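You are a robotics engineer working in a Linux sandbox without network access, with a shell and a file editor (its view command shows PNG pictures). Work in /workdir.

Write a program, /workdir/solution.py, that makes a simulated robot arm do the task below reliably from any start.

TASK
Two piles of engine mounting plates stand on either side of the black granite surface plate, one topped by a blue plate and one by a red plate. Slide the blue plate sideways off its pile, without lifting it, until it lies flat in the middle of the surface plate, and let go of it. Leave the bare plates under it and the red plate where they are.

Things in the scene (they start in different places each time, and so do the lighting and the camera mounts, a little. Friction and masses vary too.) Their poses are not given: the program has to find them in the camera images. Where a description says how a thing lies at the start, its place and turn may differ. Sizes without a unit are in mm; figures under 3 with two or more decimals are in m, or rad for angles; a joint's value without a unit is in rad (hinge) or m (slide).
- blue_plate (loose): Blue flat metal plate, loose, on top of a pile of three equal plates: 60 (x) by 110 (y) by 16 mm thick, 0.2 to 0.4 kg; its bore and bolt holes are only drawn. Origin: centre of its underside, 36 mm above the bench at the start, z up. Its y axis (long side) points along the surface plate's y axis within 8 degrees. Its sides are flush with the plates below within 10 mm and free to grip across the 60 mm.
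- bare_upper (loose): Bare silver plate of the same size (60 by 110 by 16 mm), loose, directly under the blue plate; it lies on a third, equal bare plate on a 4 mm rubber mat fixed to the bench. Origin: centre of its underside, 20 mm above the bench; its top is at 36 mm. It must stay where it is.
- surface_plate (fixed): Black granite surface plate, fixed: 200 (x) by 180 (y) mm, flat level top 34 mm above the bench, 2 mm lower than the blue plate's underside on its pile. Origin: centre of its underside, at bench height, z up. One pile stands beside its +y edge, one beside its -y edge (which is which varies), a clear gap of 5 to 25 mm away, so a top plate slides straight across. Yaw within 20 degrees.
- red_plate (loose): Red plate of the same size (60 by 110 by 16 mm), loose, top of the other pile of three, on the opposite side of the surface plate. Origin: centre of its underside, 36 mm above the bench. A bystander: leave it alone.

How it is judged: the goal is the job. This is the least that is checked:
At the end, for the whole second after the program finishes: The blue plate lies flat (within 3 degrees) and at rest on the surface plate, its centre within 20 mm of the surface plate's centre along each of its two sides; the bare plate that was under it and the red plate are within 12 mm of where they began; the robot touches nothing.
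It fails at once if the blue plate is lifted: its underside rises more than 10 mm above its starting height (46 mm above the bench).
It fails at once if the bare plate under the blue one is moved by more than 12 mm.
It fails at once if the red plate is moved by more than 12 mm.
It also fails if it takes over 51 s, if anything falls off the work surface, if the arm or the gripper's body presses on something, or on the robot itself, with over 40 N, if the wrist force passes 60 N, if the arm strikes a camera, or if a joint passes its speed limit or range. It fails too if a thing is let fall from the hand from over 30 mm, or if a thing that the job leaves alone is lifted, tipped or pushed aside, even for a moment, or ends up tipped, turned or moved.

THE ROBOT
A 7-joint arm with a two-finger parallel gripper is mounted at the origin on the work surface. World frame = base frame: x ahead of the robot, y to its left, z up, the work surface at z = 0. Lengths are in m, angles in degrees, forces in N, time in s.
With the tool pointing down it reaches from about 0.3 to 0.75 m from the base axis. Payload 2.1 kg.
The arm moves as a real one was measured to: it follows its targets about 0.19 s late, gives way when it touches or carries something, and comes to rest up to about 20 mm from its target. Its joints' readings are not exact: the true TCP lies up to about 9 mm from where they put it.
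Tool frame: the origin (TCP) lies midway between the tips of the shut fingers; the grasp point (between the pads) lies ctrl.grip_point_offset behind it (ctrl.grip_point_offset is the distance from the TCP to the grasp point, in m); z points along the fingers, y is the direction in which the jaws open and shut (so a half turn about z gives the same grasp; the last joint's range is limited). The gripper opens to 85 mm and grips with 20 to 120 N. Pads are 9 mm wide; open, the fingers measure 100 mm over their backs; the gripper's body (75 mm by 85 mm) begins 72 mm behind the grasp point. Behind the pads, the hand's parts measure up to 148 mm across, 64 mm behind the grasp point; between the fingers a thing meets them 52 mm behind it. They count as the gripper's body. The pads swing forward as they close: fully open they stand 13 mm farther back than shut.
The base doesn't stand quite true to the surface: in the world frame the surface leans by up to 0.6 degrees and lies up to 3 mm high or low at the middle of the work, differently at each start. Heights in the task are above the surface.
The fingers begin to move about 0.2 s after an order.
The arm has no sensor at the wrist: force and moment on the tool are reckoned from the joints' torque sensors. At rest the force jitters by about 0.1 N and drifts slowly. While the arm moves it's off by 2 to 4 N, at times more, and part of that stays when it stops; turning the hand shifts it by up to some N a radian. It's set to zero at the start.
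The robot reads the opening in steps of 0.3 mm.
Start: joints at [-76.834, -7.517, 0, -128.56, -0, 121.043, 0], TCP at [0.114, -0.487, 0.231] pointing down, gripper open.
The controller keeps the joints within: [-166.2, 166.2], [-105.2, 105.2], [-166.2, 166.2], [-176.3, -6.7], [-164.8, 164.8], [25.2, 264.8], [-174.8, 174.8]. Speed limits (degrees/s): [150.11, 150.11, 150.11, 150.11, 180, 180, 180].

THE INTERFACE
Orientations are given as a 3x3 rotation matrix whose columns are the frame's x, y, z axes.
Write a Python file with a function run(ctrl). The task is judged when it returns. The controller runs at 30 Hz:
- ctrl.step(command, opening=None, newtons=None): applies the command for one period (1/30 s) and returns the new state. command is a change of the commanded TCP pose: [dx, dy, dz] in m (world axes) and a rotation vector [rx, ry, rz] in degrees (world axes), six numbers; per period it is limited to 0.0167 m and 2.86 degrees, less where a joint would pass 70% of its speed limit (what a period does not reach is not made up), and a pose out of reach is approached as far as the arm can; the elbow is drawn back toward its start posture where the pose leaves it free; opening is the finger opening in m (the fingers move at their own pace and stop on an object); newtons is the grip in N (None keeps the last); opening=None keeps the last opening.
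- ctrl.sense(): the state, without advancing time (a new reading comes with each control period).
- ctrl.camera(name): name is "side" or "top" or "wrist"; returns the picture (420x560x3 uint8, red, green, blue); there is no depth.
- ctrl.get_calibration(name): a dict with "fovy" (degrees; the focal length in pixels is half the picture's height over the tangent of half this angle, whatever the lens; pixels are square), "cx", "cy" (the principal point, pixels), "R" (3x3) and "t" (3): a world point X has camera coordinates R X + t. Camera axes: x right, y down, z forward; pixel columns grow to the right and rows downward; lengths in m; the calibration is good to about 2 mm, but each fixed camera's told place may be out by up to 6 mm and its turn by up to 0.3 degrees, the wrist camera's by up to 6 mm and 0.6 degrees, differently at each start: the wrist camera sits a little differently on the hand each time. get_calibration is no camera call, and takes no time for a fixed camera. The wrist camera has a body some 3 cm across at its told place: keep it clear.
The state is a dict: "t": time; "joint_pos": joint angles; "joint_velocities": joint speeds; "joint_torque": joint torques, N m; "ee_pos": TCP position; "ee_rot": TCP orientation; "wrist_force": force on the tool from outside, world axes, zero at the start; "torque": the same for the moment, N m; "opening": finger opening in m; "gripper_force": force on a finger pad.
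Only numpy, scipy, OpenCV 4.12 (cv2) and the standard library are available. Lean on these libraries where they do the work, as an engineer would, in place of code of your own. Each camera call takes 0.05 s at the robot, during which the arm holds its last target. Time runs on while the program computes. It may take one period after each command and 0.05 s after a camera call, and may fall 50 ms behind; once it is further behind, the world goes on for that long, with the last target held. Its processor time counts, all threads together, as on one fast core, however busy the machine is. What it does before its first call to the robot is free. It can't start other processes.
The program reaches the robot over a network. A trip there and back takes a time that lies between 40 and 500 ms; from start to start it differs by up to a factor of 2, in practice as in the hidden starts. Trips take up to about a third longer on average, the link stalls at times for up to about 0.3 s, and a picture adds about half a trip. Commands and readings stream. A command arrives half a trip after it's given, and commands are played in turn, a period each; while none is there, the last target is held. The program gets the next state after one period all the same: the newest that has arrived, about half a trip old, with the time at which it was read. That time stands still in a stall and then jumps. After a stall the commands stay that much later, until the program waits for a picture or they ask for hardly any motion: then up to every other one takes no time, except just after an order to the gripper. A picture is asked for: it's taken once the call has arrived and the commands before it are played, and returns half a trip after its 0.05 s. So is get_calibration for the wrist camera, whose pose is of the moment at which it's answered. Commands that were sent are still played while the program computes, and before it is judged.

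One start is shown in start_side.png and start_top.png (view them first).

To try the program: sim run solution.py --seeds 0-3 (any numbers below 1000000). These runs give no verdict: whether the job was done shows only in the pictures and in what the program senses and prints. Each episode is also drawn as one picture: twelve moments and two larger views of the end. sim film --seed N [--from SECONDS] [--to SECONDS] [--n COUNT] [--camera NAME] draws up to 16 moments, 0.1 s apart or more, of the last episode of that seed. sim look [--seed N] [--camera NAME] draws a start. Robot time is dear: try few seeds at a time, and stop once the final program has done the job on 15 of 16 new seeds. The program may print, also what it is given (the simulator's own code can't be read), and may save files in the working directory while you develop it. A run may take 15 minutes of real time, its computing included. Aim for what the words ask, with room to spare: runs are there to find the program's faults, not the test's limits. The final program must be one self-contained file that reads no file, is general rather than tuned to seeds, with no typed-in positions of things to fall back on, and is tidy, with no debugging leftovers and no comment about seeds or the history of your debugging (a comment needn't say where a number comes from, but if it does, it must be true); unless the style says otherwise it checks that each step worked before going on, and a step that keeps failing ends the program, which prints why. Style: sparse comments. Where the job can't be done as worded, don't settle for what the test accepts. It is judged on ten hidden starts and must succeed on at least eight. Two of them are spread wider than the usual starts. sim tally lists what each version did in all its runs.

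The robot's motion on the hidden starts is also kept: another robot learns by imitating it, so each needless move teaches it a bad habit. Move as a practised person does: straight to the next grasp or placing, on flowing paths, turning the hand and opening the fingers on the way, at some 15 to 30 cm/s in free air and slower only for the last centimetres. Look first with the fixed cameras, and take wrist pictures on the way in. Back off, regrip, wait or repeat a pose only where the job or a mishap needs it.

View /workdir/start_side.png

View /workdir/start_top.png

```bash
cd /workdir; ls -la; sim --help; sim run --help; sim look --help; nproc
```

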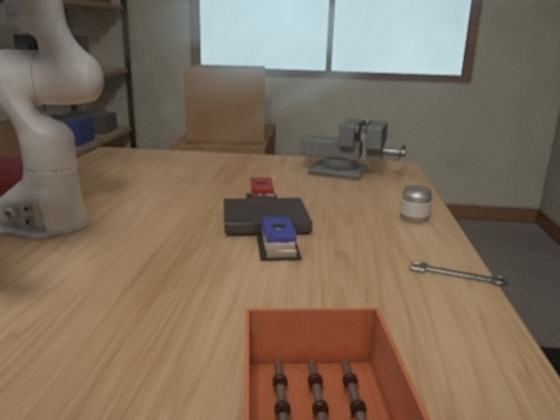

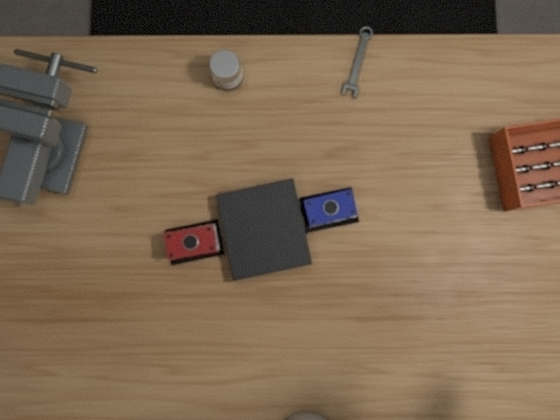

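```text
total 564
drwxr-xr-x  3 agent agent   4096 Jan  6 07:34 .
drwxr-xr-x 23 root  root    4096 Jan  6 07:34 ..
drwxr-xr-x  2 agent agent   4096 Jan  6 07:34 pics
-rw-r--r--  1 agent agent 273146 Jan  1  1970 start_side.png
-rw-r--r--  1 agent agent 290036 Jan  1  1970 start_top.png
usage: sim [-h] {run,look,film,tally} ...

positional arguments:
  {run,look,film,tally}

options:
  -h, --help            show this help message and exit
usage: sim run [-h] [--seeds SEEDS] [--film] program

positional arguments:
  program

options:
  -h, --help     show this help message and exit
  --seeds SEEDS
  --film
usage: sim look [-h] [--seed SEED] [--camera CAMERA]

options:
  -h, --help       show this help message and exit
  --seed SEED
  --camera CAMERA
4
```

```bash
cd /workdir; mkdir -p data; cat > grab.py <<'E'
import numpy as np, pickle, time
def run(ctrl):
    d={}
    s=ctrl.sense(); print(s, ctrl.grip_point_offset)
    for n in ("top","side","wrist"):
        d[n]=ctrl.camera(n); d[n+"_cal"]=ctrl.get_calibration(n); print(n,d[n+"_cal"], ctrl.sense()["t"])
    d["s"]=s
    pickle.dump(d,open("data/g%d.pkl"%int(time.time()*1000),"wb"))
E
sim run grab.py --seeds 0-5; ls data pics; sim tally
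```

```text
seed 0: ran (2.37 s)
  peaks (forces smoothed over 0.04 s; joint_speed as a share of its limit): {'wrist_N': 0.09, 'joint_speed': 0.0}
  printed:
    {'t': 0.0, 'joint_pos': array([-7.68337296e+01, -7.25796240e+00,  1.52658102e-04, -1.28512631e+02,
           -3.15946082e-06,  1.21046379e+02,  1.50501694e-04]), 'joint_velocities': array([-0.0640932 ,  0.02284955, -0.03389321,  0.0329108 ,  0.03260358,
            0.09368573,  0.02335512]), 'joint_torque': array([-3.19511286e-02, -2.71061193e+01, -1.55859402e-01,  2.34646811e+01,
            6.86280003e-01,  2.49038123e+00, -2.64132654e-02]), 'ee_pos': array([ 0.11386857, -0.48676431,  0.22943793]), 'ee_rot': array([[ 2.27776229e-01, -9.73713152e-01, -8.28429140e-04],
           [-9.73706719e-01, -2.27777736e-01,  3.53967454e-03],
           [-3.63532537e-03,  3.93299295e-07, -9.99993392e-01]]), 'wrist_force': array([0., 0., 0.]), 'torque': array([-0.00415213, -0.00268575, -0.00624547]), 'gripper_force': 0.0, 'opening': 0.085428} 0.0187
    top {'fovy': 44.50252468201011, 'cx': 282.9877327352032, 'cy': 210.09496063775785, 'R': array([[-0.0073335 , -0.99996662, -0.00360216],
           [-0.99241865,  0.00772   , -0.1226606 ],
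           [ 0.12268432,  0.00267532, -0.99244214]]), 't': array([0.02696833, 0.53556852, 1.13165893])} 0.2083
    side {'fovy': 44.70778078051166, 'cx': 278.4735596191508, 'cy': 208.79339128587694, 'R': array([[ 0.99725266,  0.07341265,  0.00988523],
           [ 0.03142432, -0.29842699, -0.95391501],
           [-0.06707941,  0.95160491, -0.29991405]]), 't': array([-0.53649695,  0.04535581,  1.17093991])} 0.5417
    wrist {'fovy': 62.47961187190742, 'cx': 277.90067402963047, 'cy': 208.9328360638451, 'R': array([[ 9.73859717e-01,  2.27150284e-01, -1.95608203e-06],
           [ 2.18016664e-01, -9.34698799e-01,  2.80725648e-01],
           [ 6.37650823e-02, -2.73387827e-01, -9.59788055e-01]]), 't': array([-0.01787408, -0.51499269,  0.26708386])} 0.9917
seed 1: ran (2.56 s)
  peaks (forces smoothed over 0.04 s; joint_speed as a share of its limit): {'wrist_N': 0.06, 'joint_speed': 0.0}
  printed:
    {'t': 0.0, 'joint_pos': array([-7.68336295e+01, -7.25839788e+00,  2.39886136e-05, -1.28512872e+02,
            1.63219433e-05,  1.21046650e+02, -3.69574625e-05]), 'joint_velocities': array([-0.04621413,  0.01194313,  0.05672324,  0.05924428,  0.02716888,
            0.04177147,  0.04232505]), 'joint_torque': array([ 2.19651642e-01, -2.72094649e+01,  1.25526664e-01,  2.34366332e+01,
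            6.93516944e-01,  2.48286570e+00, -2.65264469e-02]), 'ee_pos': array([ 0.11386853, -0.48676473,  0.22944022]), 'ee_rot': array([[ 2.27778784e-01, -9.73712557e-01, -8.26016823e-04],
           [-9.73706151e-01, -2.27780281e-01,  3.53189449e-03],
           [-3.62720036e-03, -1.92970373e-07, -9.99993422e-01]]), 'wrist_force': array([0., 0., 0.]), 'torque': array([ 0.00616309, -0.01410086,  0.00417188]), 'gripper_force': 0.0, 'opening': 0.085428} 0.0187
    top {'fovy': 44.50252468201011, 'cx': 282.9877327352032, 'cy': 210.09496063775785, 'R': array([[-2.00497250e-02, -9.99795431e-01, -2.66543047e-03],
           [-9.92110223e-01,  2.02254589e-02, -1.23726458e-01],
           [ 1.23755057e-01,  1.63719351e-04, -9.92312783e-01]]), 't': array([0.04859317, 0.53087326, 1.15143245])} 0.2417
    side {'fovy': 44.70778078051166, 'cx': 278.4735596191508, 'cy': 208.79339128587694, 'R': array([[ 0.99740281,  0.0629981 , -0.03491241],
           [-0.0128359 , -0.32149206, -0.94682527],
           [-0.07087226,  0.94481432, -0.31984845]]), 't': array([-0.53312798,  0.06722132,  1.16398351])} 0.625
    wrist {'fovy': 62.47961187190742, 'cx': 277.90067402963047, 'cy': 208.9328360638451, 'R': array([[ 9.73859615e-01,  2.27150723e-01, -2.11221673e-06],
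           [ 2.18016697e-01, -9.34696841e-01,  2.80732142e-01],
           [ 6.37665349e-02, -2.73394156e-01, -9.59786155e-01]]), 't': array([-0.01787251, -0.51499522,  0.26708833])} 1.1583
seed 2: ran (2.43 s)
  peaks (forces smoothed over 0.04 s; joint_speed as a share of its limit): {'wrist_N': 0.05, 'joint_speed': 0.0}
  printed:
    {'t': 0.0, 'joint_pos': array([-7.68335038e+01, -7.25774474e+00,  8.33672115e-05, -1.28512611e+02,
           -6.50171011e-05,  1.21046717e+02,  2.34578521e-05]), 'joint_velocities': array([ 0.03213807,  0.01209754,  0.02883573, -0.06551135,  0.01552008,
            0.03356856,  0.00435432]), 'joint_torque': array([ -0.09139021, -27.08169224,  -0.22665348,  23.47161568,
             0.68681524,   2.49270241,  -0.03152551]), 'ee_pos': array([ 0.11387004, -0.48676552,  0.22943671]), 'ee_rot': array([[ 2.27781603e-01, -9.73711895e-01, -8.28633314e-04],
           [-9.73705471e-01, -2.27783110e-01,  3.53711364e-03],
           [-3.63287829e-03,  1.15537796e-06, -9.99993401e-01]]), 'wrist_force': array([0., 0., 0.]), 'torque': array([ 0.00155215,  0.00809768, -0.0044103 ]), 'gripper_force': 0.0, 'opening': 0.085428} 0.0187
    top {'fovy': 44.50252468201011, 'cx': 282.9877327352032, 'cy': 210.09496063775785, 'R': array([[ 0.01447644, -0.99969972,  0.01977101],
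           [-0.99151295, -0.01690722, -0.12890393],
           [ 0.1291995 , -0.01773714, -0.99145998]]), 't': array([0.01600057, 0.53817953, 1.15267899])} 0.2167
    side {'fovy': 44.70778078051166, 'cx': 278.4735596191508, 'cy': 208.79339128587694, 'R': array([[ 0.99768849,  0.06613733,  0.01560575],
           [ 0.03690341, -0.33449437, -0.94167492],
           [-0.05705983,  0.94007413, -0.33616187]]), 't': array([-0.54344446,  0.03469495,  1.16098805])} 0.5167
    wrist {'fovy': 62.47961187190742, 'cx': 277.90067402963047, 'cy': 208.9328360638451, 'R': array([[ 9.73859650e-01,  2.27150570e-01, -1.90000192e-06],
           [ 2.18017042e-01, -9.34699251e-01,  2.80723847e-01],
           [ 6.37648059e-02, -2.73386042e-01, -9.59788582e-01]]), 't': array([-0.01786733, -0.51500034,  0.26709112])} 1.0417
seed 3: ran (2.13 s)
  peaks (forces smoothed over 0.04 s; joint_speed as a share of its limit): {'wrist_N': 0.06, 'joint_speed': 0.0}
  printed:
    {'t': 0.0, 'joint_pos': array([-7.68335935e+01, -7.25845362e+00, -1.08044086e-05, -1.28512721e+02,
            1.70570433e-04,  1.21046656e+02,  6.65864197e-05]), 'joint_velocities': array([-0.00253051,  0.04844901, -0.01221434, -0.03245225, -0.00507986,
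           -0.02204588, -0.05728574]), 'joint_torque': array([-2.69693350e-01, -2.72328157e+01, -4.26286758e-01,  2.34185543e+01,
            6.80636007e-01,  2.48301108e+00, -2.49848064e-02]), 'ee_pos': array([ 0.11386938, -0.48676582,  0.22944192]), 'ee_rot': array([[ 2.27775701e-01, -9.73713281e-01, -8.22851949e-04],
           [-9.73706886e-01, -2.27777188e-01,  3.52882765e-03],
           [-3.62349325e-03, -2.56458521e-06, -9.99993435e-01]]), 'wrist_force': array([0., 0., 0.]), 'torque': array([-0.0041018 , -0.00570225, -0.00871973]), 'gripper_force': 0.0, 'opening': 0.085428} 0.0187
    top {'fovy': 44.50252468201011, 'cx': 282.9877327352032, 'cy': 210.09496063775785, 'R': array([[ 0.02341611, -0.9996706 , -0.01050625],
           [-0.99397112, -0.02215406, -0.10738072],
           [ 0.10711259,  0.01295735, -0.99416246]]), 't': array([0.03728891, 0.51591789, 1.16086383])} 0.175
    side {'fovy': 44.70778078051166, 'cx': 278.4735596191508, 'cy': 208.79339128587694, 'R': array([[ 0.99741383,  0.06917422,  0.0195086 ],
           [ 0.03966028, -0.30335762, -0.95205106],
           [-0.05993931,  0.95036261, -0.30531655]]), 't': array([-0.52221494,  0.04223914,  1.14203337])} 0.4
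    wrist {'fovy': 62.47961187190742, 'cx': 277.90067402963047, 'cy': 208.9328360638451, 'R': array([[ 9.73859615e-01,  2.27150721e-01, -1.98334574e-06],
           [ 2.18016468e-01, -9.34696028e-01,  2.80735027e-01],
           [ 6.37673101e-02, -2.73396938e-01, -9.59785312e-01]]), 't': array([-0.01787177, -0.51499809,  0.2670853 ])} 0.775
seed 4: ran (2.44 s)
  peaks (forces smoothed over 0.04 s; joint_speed as a share of its limit): {'wrist_N': 0.07, 'joint_speed': 0.0}
  printed:
    {'t': 0.0, 'joint_pos': array([-7.68336037e+01, -7.25858471e+00,  5.20713666e-05, -1.28512746e+02,
            5.03181514e-05,  1.21046623e+02, -1.49301034e-04]), 'joint_velocities': array([-0.01955373, -0.00857883, -0.01859352,  0.02205769,  0.02085302,
           -0.02421792, -0.02080221]), 'joint_torque': array([  0.16663823, -27.26397447,   0.05960001,  23.41787131,
             0.68653174,   2.48396931,  -0.03257326]), 'ee_pos': array([ 0.11386936, -0.4867657 ,  0.22944281]), 'ee_rot': array([[ 2.27781310e-01, -9.73711967e-01, -8.24449862e-04],
           [-9.73705579e-01, -2.27782802e-01,  3.52714104e-03],
           [-3.62221494e-03, -6.45377333e-07, -9.99993440e-01]]), 'wrist_force': array([0., 0., 0.]), 'torque': array([ 0.01619617, -0.01163276,  0.01739283]), 'gripper_force': 0.0, 'opening': 0.085428} 0.0187
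    top {'fovy': 44.50252468201011, 'cx': 282.9877327352032, 'cy': 210.09496063775785, 'R': array([[ 0.01186979, -0.99985109, -0.01252605],
           [-0.99162139, -0.01015877, -0.1287782 ],
           [ 0.12863177,  0.01394967, -0.99159431]]), 't': array([0.03669228, 0.53680525, 1.15468923])} 0.225
    side {'fovy': 44.70778078051166, 'cx': 278.4735596191508, 'cy': 208.79339128587694, 'R': array([[ 0.99380125,  0.11108764, -0.00431464],
           [ 0.03137179, -0.31746581, -0.94775064],
           [-0.10665313,  0.94174041, -0.31898293]]), 't': array([-0.5050582 ,  0.05385326,  1.21515092])} 0.5333
    wrist {'fovy': 62.47961187190742, 'cx': 277.90067402963047, 'cy': 208.9328360638451, 'R': array([[ 9.73859612e-01,  2.27150735e-01, -1.98287847e-06],
           [ 2.18016467e-01, -9.34695965e-01,  2.80735237e-01],
           [ 6.37673621e-02, -2.73397142e-01, -9.59785250e-01]]), 't': array([-0.01787395, -0.5149942 ,  0.26708891])} 1.05
seed 5: ran (2.41 s)
  peaks (forces smoothed over 0.04 s; joint_speed as a share of its limit): {'wrist_N': 0.04, 'joint_speed': 0.0}
  printed:
    {'t': 0.0, 'joint_pos': array([-7.68335817e+01, -7.25760324e+00,  3.07805960e-05, -1.28512733e+02,
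            6.74400154e-05,  1.21046426e+02, -1.80648611e-04]), 'joint_velocities': array([-0.02727846, -0.06912848,  0.00855471, -0.03208619,  0.0219498 ,
           -0.06323859, -0.02061774]), 'joint_torque': array([-4.88311912e-02, -2.70320217e+01, -1.78783471e-01,  2.34818603e+01,
            6.85318097e-01,  2.49592713e+00, -2.46173682e-02]), 'ee_pos': array([ 0.11386881, -0.48676306,  0.22943406]), 'ee_rot': array([[ 2.27781692e-01, -9.73711874e-01, -8.28785270e-04],
           [-9.73705414e-01, -2.27783199e-01,  3.54700386e-03],
           [-3.64254314e-03, -9.49836566e-07, -9.99993366e-01]]), 'wrist_force': array([0., 0., 0.]), 'torque': array([-0.00136876,  0.00366374,  0.00587302]), 'gripper_force': 0.0, 'opening': 0.085428} 0.0187
    top {'fovy': 44.50252468201011, 'cx': 282.9877327352032, 'cy': 210.09496063775785, 'R': array([[-0.01614121, -0.99983368,  0.00848952],
           [-0.99287281,  0.01502497, -0.1182279 ],
           [ 0.11808069, -0.01033736, -0.9929502 ]]), 't': array([0.03459066, 0.52359881, 1.14407112])} 0.2
    side {'fovy': 44.70778078051166, 'cx': 278.4735596191508, 'cy': 208.79339128587694, 'R': array([[ 0.99791492,  0.06010045, -0.02353205],
           [-0.00469121, -0.29609039, -0.9551484 ],
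           [-0.06437246,  0.95326723, -0.29519107]]), 't': array([-0.52058403,  0.08572479,  1.1626847 ])} 0.5167
    wrist {'fovy': 62.47961187190742, 'cx': 277.90067402963047, 'cy': 208.9328360638451, 'R': array([[ 9.73859584e-01,  2.27150853e-01, -1.95337876e-06],
           [ 2.18017586e-01, -9.34700289e-01,  2.80719969e-01],
           [ 6.37639545e-02, -2.73382258e-01, -9.59789716e-01]]), 't': array([-0.01786794, -0.51499868,  0.26708853])} 1.0167
6 run
data:
g1799220888258.pkl
g1799220888593.pkl
g1799220888639.pkl
g1799220888773.pkl
g1799220891900.pkl
g1799220891902.pkl

pics:
version 1, grab.py: 6 runs, on seeds 0-5; peak wrist force 0 N, highest fall 0 mm, largest shift of a thing to be left alone 0 mm
The program as it stands hasn't run.
```

```bash
cd /workdir; cat > v.py <<'E'
import pickle,glob,cv2,numpy as np
fs=sorted(glob.glob('data/g*.pkl'))
D=[pickle.load(open(f,'rb')) for f in fs]
for n in ('top','side','wrist'):
    ims=[d[n][:,:,::-1] for d in D]
    cv2.imwrite('m_%s.png'%n,np.vstack([np.hstack(ims[:3]),np.hstack(ims[3:6])]))
d=D[0];c=d['wrist_cal'];s=d['s']
C=-c['R'].T@c['t'];print(s['ee_rot'].T@(C-s['ee_pos']), s['ee_rot'].T@c['R'].T)
for n in('top','side'):c=d[n+'_cal'];print(-c['R'].T@c['t'])
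E
python3 v.py; ls pics
```

View /workdir/m_top.png

View /workdir/m_side.png

View /workdir/m_wrist.png

```text
[-0.0812092  -0.01760126 -0.17118742] [[ 6.43342463e-04  9.58761571e-01  2.84210900e-01]
 [-9.99999793e-01  6.16182120e-04  1.84970360e-04]
 [ 2.21679790e-06 -2.84210960e-01  9.58761769e-01]]
[0.38759119 0.03366459 1.20987865]
[ 0.58764188 -1.03640843  0.39908319]
```

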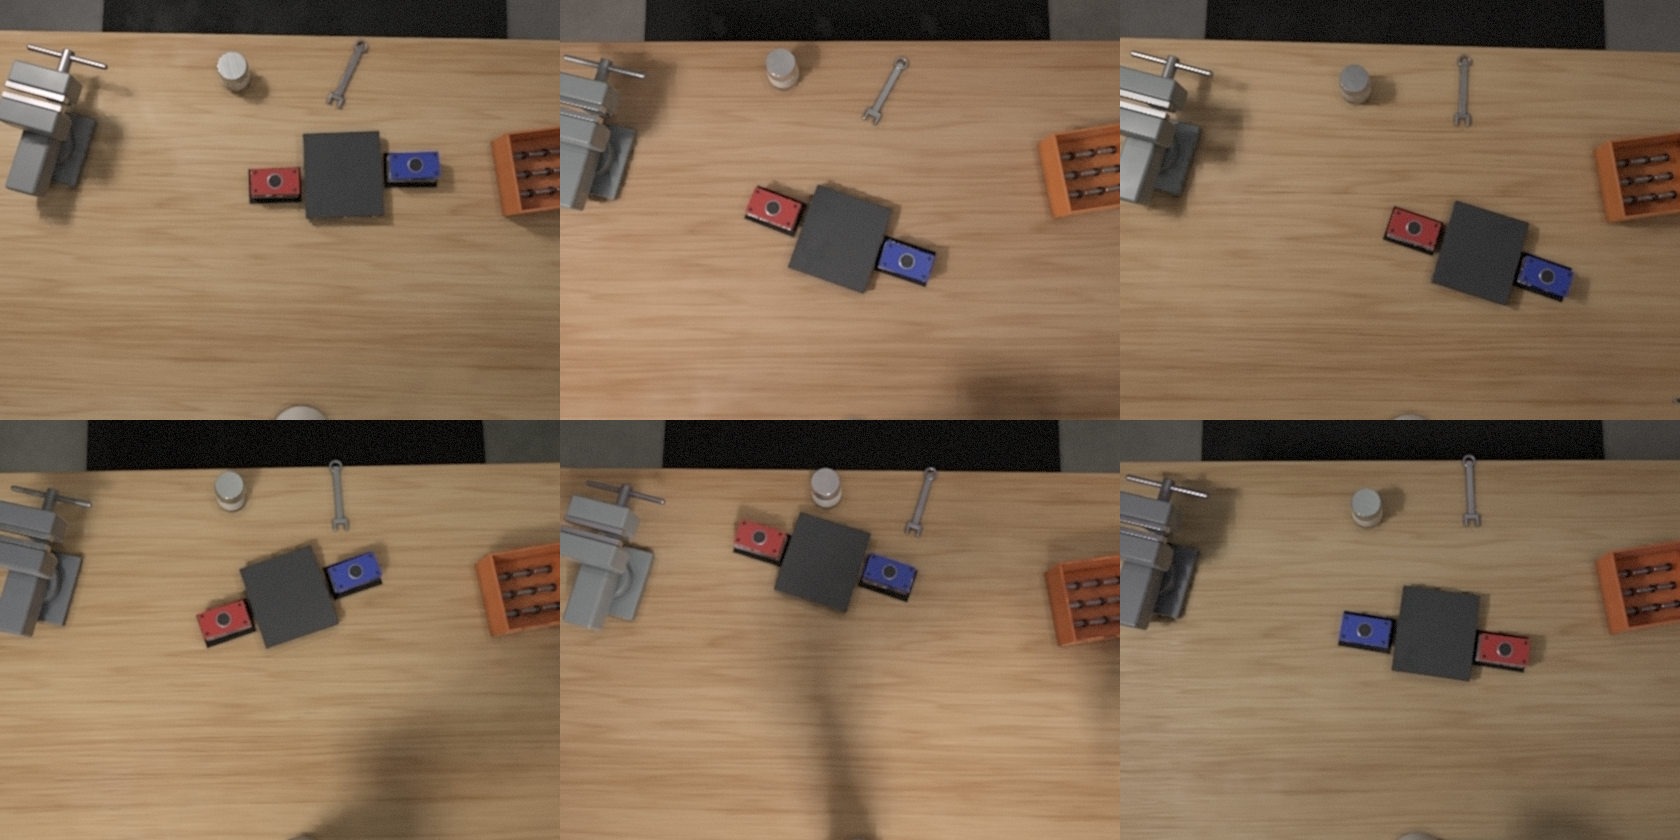

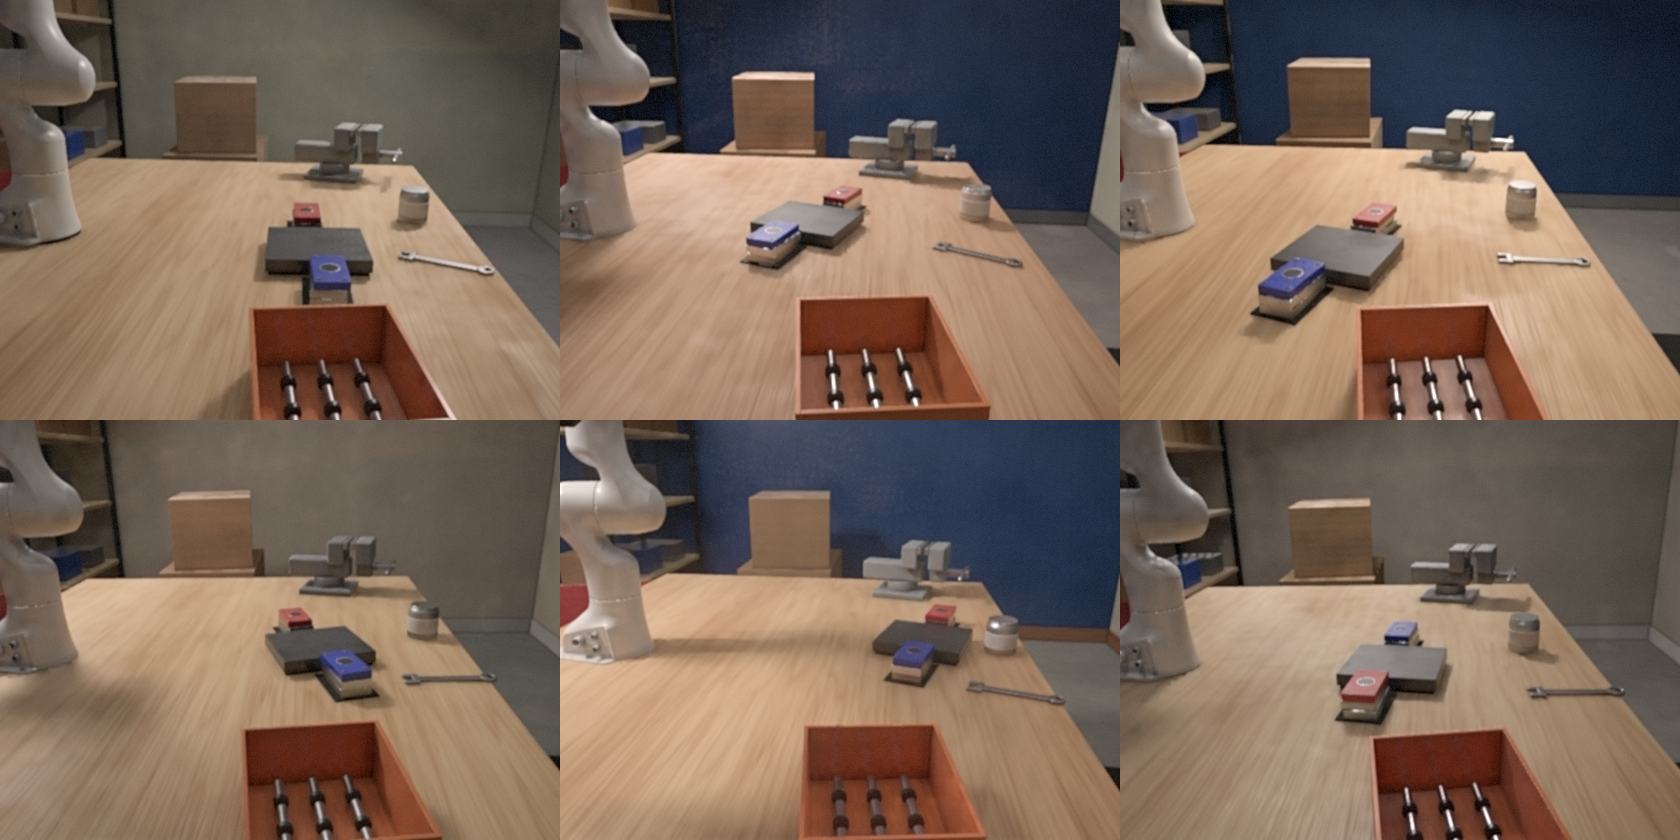

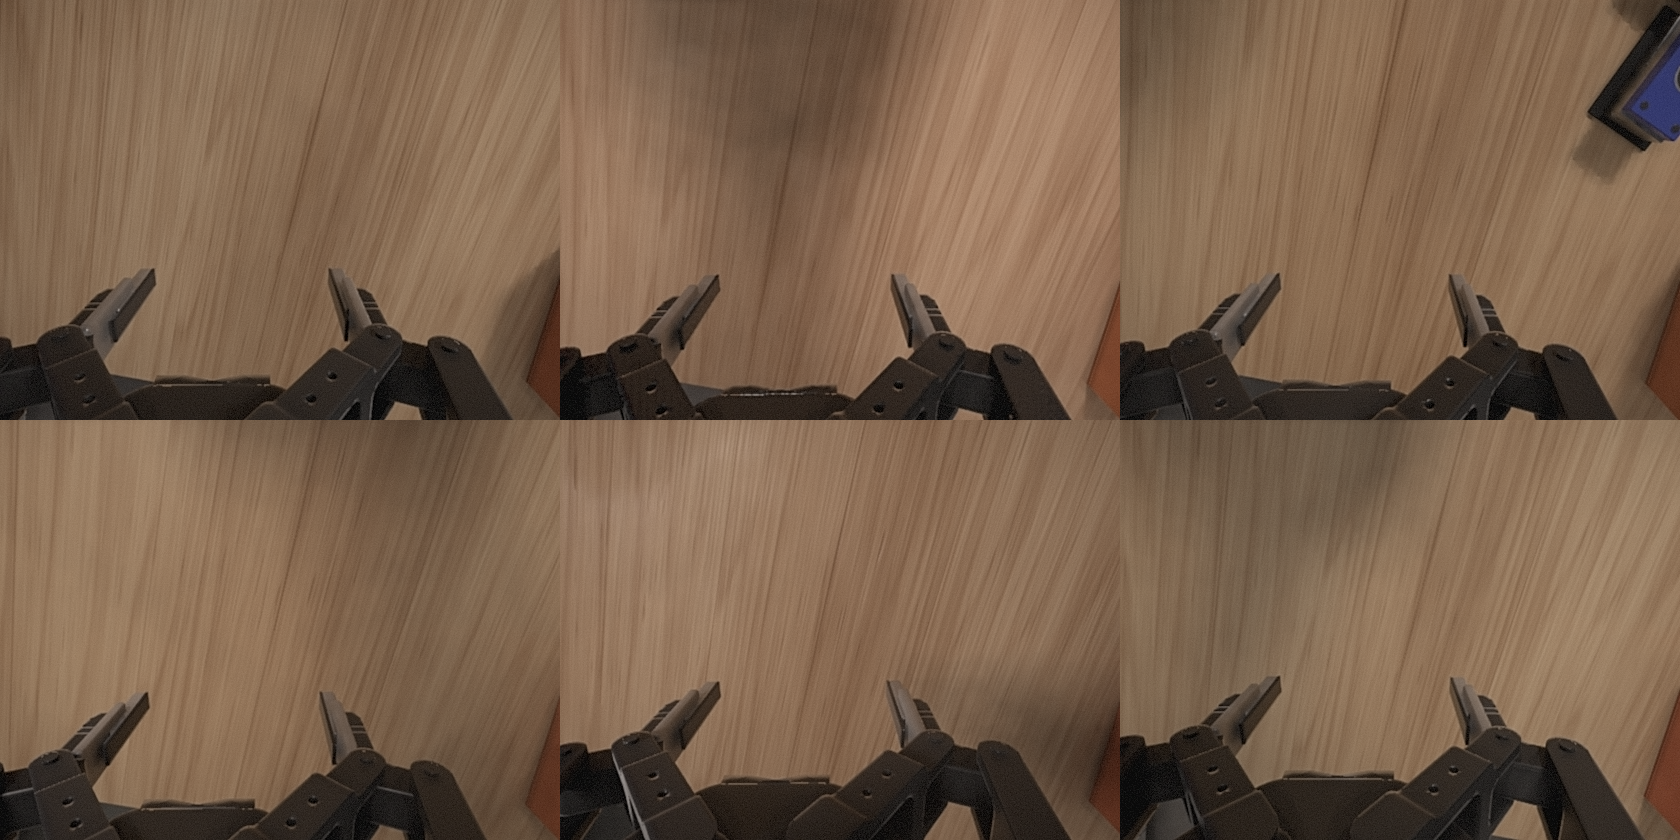

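```bash
cd /workdir; cat > v.py <<'E'
import pickle,glob,cv2,numpy as np
fs=sorted(glob.glob('data/g*.pkl'))
D=[pickle.load(open(f,'rb')) for f in fs]
rows=[]
for d in D[:4]:
    im=d['wrist'][:,:,::-1]
    rows.append(np.vstack([cv2.resize(im[255:355,x:x+90],None,fx=5,fy=5,interpolation=cv2.INTER_CUBIC) for x in (85,305)]))
cv2.imwrite('z.png',np.clip(np.hstack(rows)*1.5,0,255).astype(np.uint8))
cv2.imwrite('z2.png',cv2.resize(D[0]['top'][110:240,230:460,::-1],None,fx=6,fy=6,interpolation=cv2.INTER_CUBIC))
E
python3 v.py
```

View /workdir/z.png

View /workdir/z2.png

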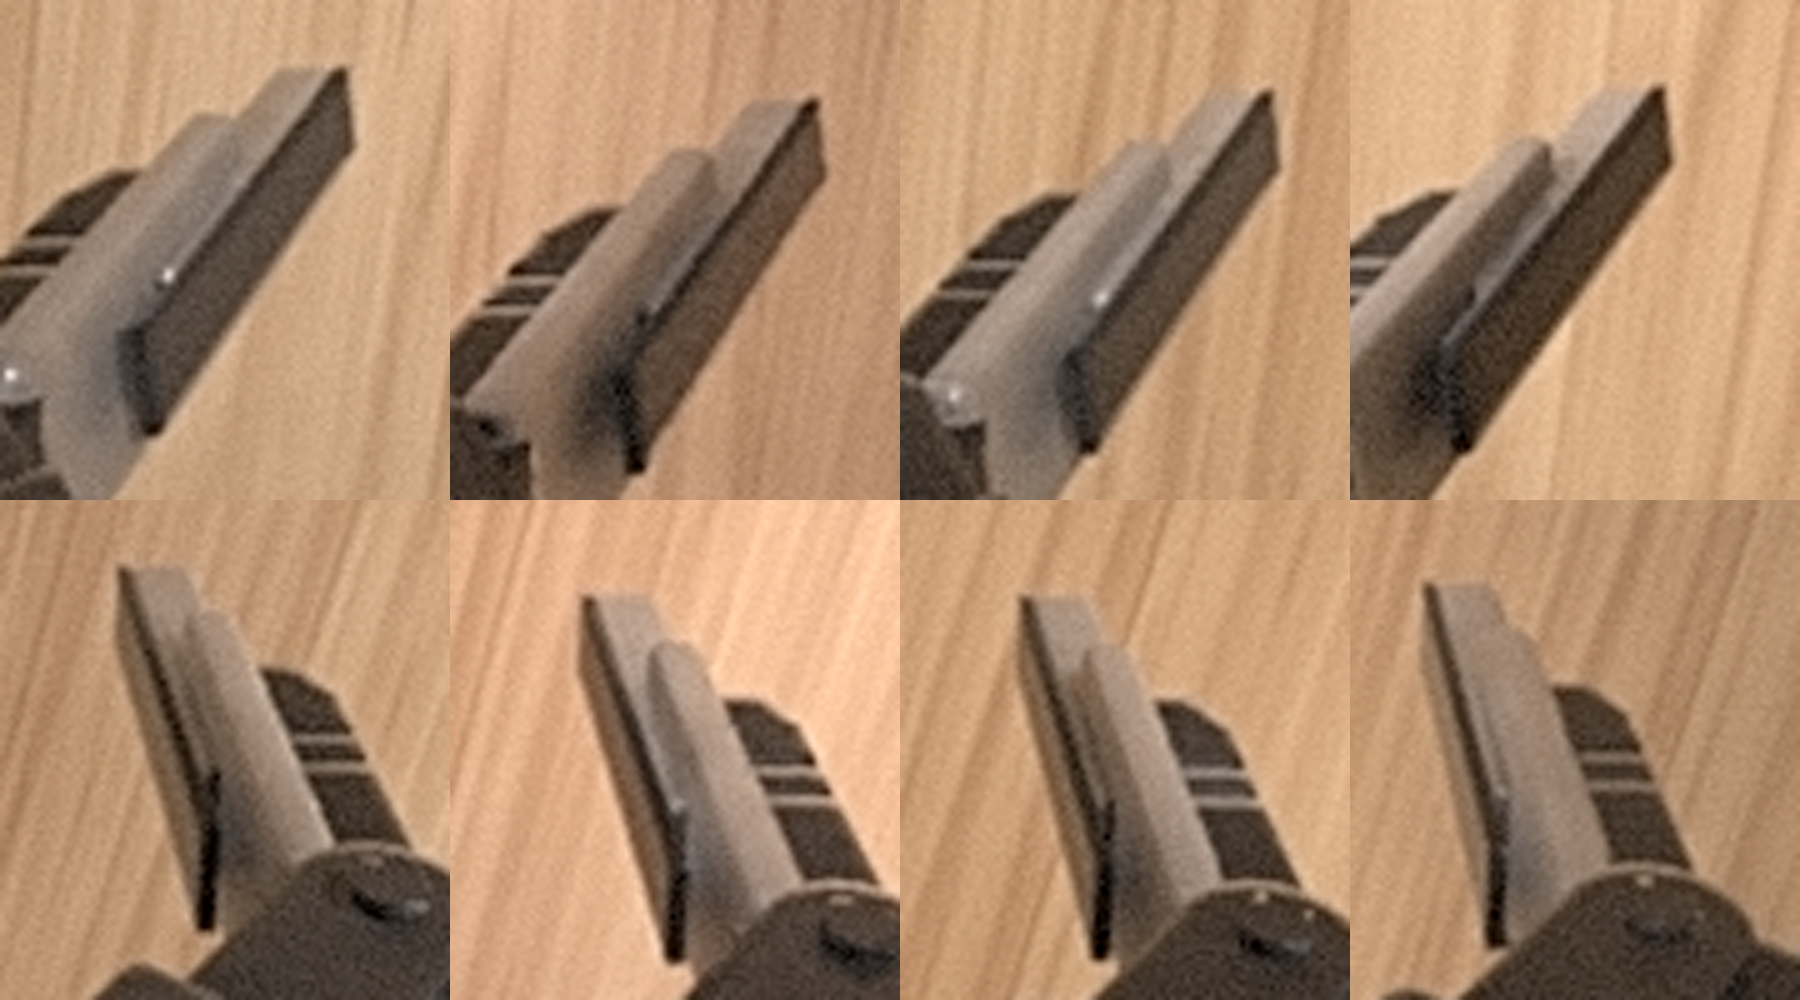

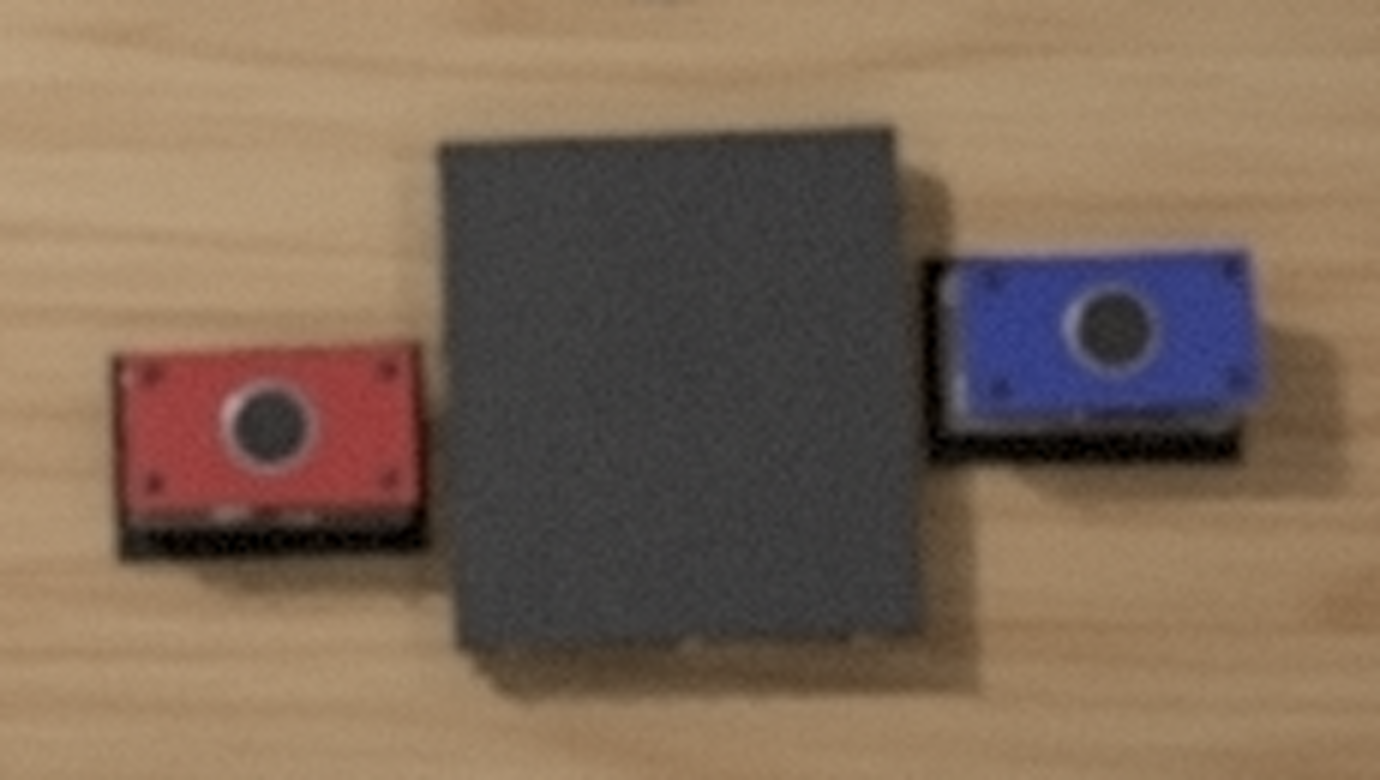

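```bash
cd /workdir; cat > vis.py <<'E'
import cv2
import numpy as np
from scipy.optimize import least_squares
from scipy.spatial.transform import Rotation as Rot

class Camera:
    def __init__(self, cal, k1=0.0):
        f = 210 / np.tan(np.radians(cal["fovy"]) / 2)
        self.K = np.array([[f, 0, cal["cx"]], [0, f, cal["cy"]], [0, 0, 1]])
        self.dist = np.array([k1, 0, 0, 0.0])
        self.R, self.t = np.array(cal["R"]), np.array(cal["t"])
    def project(self, pts):
        p = np.asarray(pts, float).reshape(-1, 3) @ self.R.T + self.t
        return cv2.projectPoints(p, np.zeros(3), np.zeros(3), self.K, self.dist)[0][:, 0]
    def on_plane(self, px, z):
        n = cv2.undistortPoints(np.asarray(px, float).reshape(-1, 1, 2), self.K, self.dist)[:, 0]
        rays = np.c_[n, np.ones(len(n))] @ self.R
        eye = -self.R.T @ self.t
        return eye + rays * ((z - eye[2]) / rays[:, 2:])

def blueness(im):
    f = im.astype(np.float32)
    return (f[..., 2] - np.maximum(f[..., 0], f[..., 1])) / (f.sum(2) / 3 + 30)

def rects(mask, cam, z):
    out = []
    for c in cv2.findContours(mask.astype(np.uint8), cv2.RETR_EXTERNAL, cv2.CHAIN_APPROX_NONE)[0]:
        if cv2.contourArea(c) < 200: continue
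        (x, y), (w, h), a = cv2.minAreaRect((cam.on_plane(c[:, 0], z)[:, :2] * 1000).astype(np.float32))
        while a > 45: a, w, h = a - 90, h, w
        out.append((np.array([x, y]) / 1000, np.array([w, h]) / 1000, np.radians(a)))
    return out

def rough(im, cam):
    b = min(rects(blueness(cv2.GaussianBlur(im,(0,0),.8)) > .2, cam, .052), key=lambda r: np.abs(r[1] - [.06, .11]).sum())
    f = cv2.GaussianBlur(im, (0, 0), 1).astype(np.float32)
    grey = (np.ptp(f, axis=2) / (f.mean(2) + 20) < .22).astype(np.uint8)
    grey = cv2.morphologyEx(grey, cv2.MORPH_OPEN, cv2.getStructuringElement(cv2.MORPH_ELLIPSE, (41, 41)))
    g = min(rects(grey, cam, .034), key=lambda r: np.abs(r[1] - [.2, .18]).sum() + abs(np.linalg.norm(r[0] - b[0]) - .16))
    return b, g
E
cat > t.py <<'E'
import pickle,glob
from vis import *
np.set_printoptions(precision=4,suppress=True)
for f in sorted(glob.glob('data/g*.pkl')):
    d=pickle.load(open(f,'rb')); print(rough(d['top'],Camera(d['top_cal'])))
E
python3 t.py
cat vis.py > probe.py; cat >> probe.py <<'E'
import pickle,time
def run(ctrl):
    np.set_printoptions(precision=4,suppress=True)
    D={'log':[],'pics':[]}
    def pic(n):
        im=ctrl.camera(n); s=ctrl.sense(); cal=ctrl.get_calibration(n); D['pics'].append((n,im,cal,s,ctrl.sense())); return im,cal
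    im,cal=pic('top'); pic('wrist')
    b,g=rough(im,Camera(cal))
    s=ctrl.sense(); st={'p':s['ee_pos'].copy(),'R':Rot.from_matrix(s['ee_rot'])}
    def go(p,R,op=None,N=None):
        s=ctrl.step(np.r_[p-st['p'],(R*st['R'].inv()).as_rotvec(degrees=True)],op,N); st['p']=p.copy();st['R']=R
        D['log'].append((p.copy(),R.as_matrix(),s)); return s
    def move(p,R,T,op=None):
        p0,R0=st['p'],st['R']; n=int(T*30); rv=(R*R0.inv()).as_rotvec()
        for i in range(1,n+1):
            u=i/n;u=u**3*(10-15*u+6*u*u); s=go(p0+(p-p0)*u,Rot.from_rotvec(rv*u)*R0,op)
        return s
    def hold(T,op=None,N=None):
        for i in range(int(T*30)): s=go(st['p'],st['R'],op,N)
        return s
    Rg=Rot.from_euler('z',b[2])*Rot.from_matrix([[0,-1,0],[-1,0,0],[0,0,-1]])
    move(np.r_[b[0],.16],Rg,3); hold(1); pic('wrist')
    move(np.r_[b[0],.11],Rg,1); hold(.7); pic('wrist')
    move(np.r_[b[0],.08],Rg,1); hold(.7); pic('wrist')
    hold(1,.06);pic('wrist')
    s=hold(1.2,0.);pic('wrist'); f0=s['wrist_force'][2]
    for i in range(300):
        s=go(st['p']-[0,0,.0003],Rg)
        if s['wrist_force'][2]-f0>7: break
    hold(.3);print('touch',s['ee_pos'],st['p']);pic('wrist')
    move(np.r_[b[0],.09],Rg,1); hold(1,.085); pic('wrist')
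    move(np.r_[g[0],.09],Rg,2); hold(1); pic('wrist')
    pickle.dump(D,open("data/p%d.pkl"%int(b[0][0]*1e5),"wb"))
E
sim run probe.py --seeds 0-2
```

```text
((array([ 0.6211, -0.248 ]), array([0.0613, 0.1134]), np.float64(0.060282686095463944)), (array([ 0.6013, -0.0892]), array([0.1997, 0.1833]), np.float64(0.02242704754188351)))
((array([ 0.4208, -0.1133]), array([0.0683, 0.1154]), np.float64(-0.3307206652298551)), (array([0.4728, 0.0297]), array([0.1975, 0.19  ]), np.float64(-0.3331209723203435)))
((array([ 0.3907, -0.2991]), array([0.0679, 0.1127]), np.float64(-0.3332361540374894)), (array([ 0.4425, -0.1577]), array([0.1934, 0.1936]), np.float64(-0.284890991820954)))
((array([ 0.6607, -0.1289]), array([0.0658, 0.113 ]), np.float64(0.343351139463233)), (array([0.6125, 0.0229]), array([0.1945, 0.1877]), np.float64(0.30900638154481225)))
((array([ 0.6695, -0.0611]), array([0.0621, 0.1128]), np.float64(-0.32252199065599163)), (array([0.6995, 0.0915]), array([0.197 , 0.1917]), np.float64(-0.3075587537552724)))
((array([0.522 , 0.1099]), array([0.0687, 0.1138]), np.float64(-0.16589922326150508)), (array([ 0.518, -0.048]), array([0.198 , 0.1995]), np.float64(-0.14804086393976074)))
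seed 0: ran (25.24 s)
  peaks (forces smoothed over 0.04 s; joint_speed as a share of its limit): {'wrist_N': 10.23, 'joint_speed': 0.3}
  printed:
    touch [ 0.4202 -0.1129  0.0568] [ 0.4208 -0.1133  0.041 ]
seed 1: ran (26.23 s)
  peaks (forces smoothed over 0.04 s; joint_speed as a share of its limit): {'wrist_N': 9.24, 'joint_speed': 0.25}
  printed:
    touch [ 0.6594 -0.1307  0.0562] [ 0.6607 -0.1289  0.0398]
seed 2: ran (26.17 s)
  peaks (forces smoothed over 0.04 s; joint_speed as a share of its limit): {'wrist_N': 9.3, 'joint_speed': 0.24}
  printed:
    touch [ 0.39   -0.2991  0.0524] [ 0.3907 -0.2991  0.0371]
seed 0 drawn, picture: /workdir/pics/film_9_0.png
seed 1 drawn, picture: /workdir/pics/film_9_1.png
seed 2 drawn, picture: /workdir/pics/film_9_2.png
3 run
```

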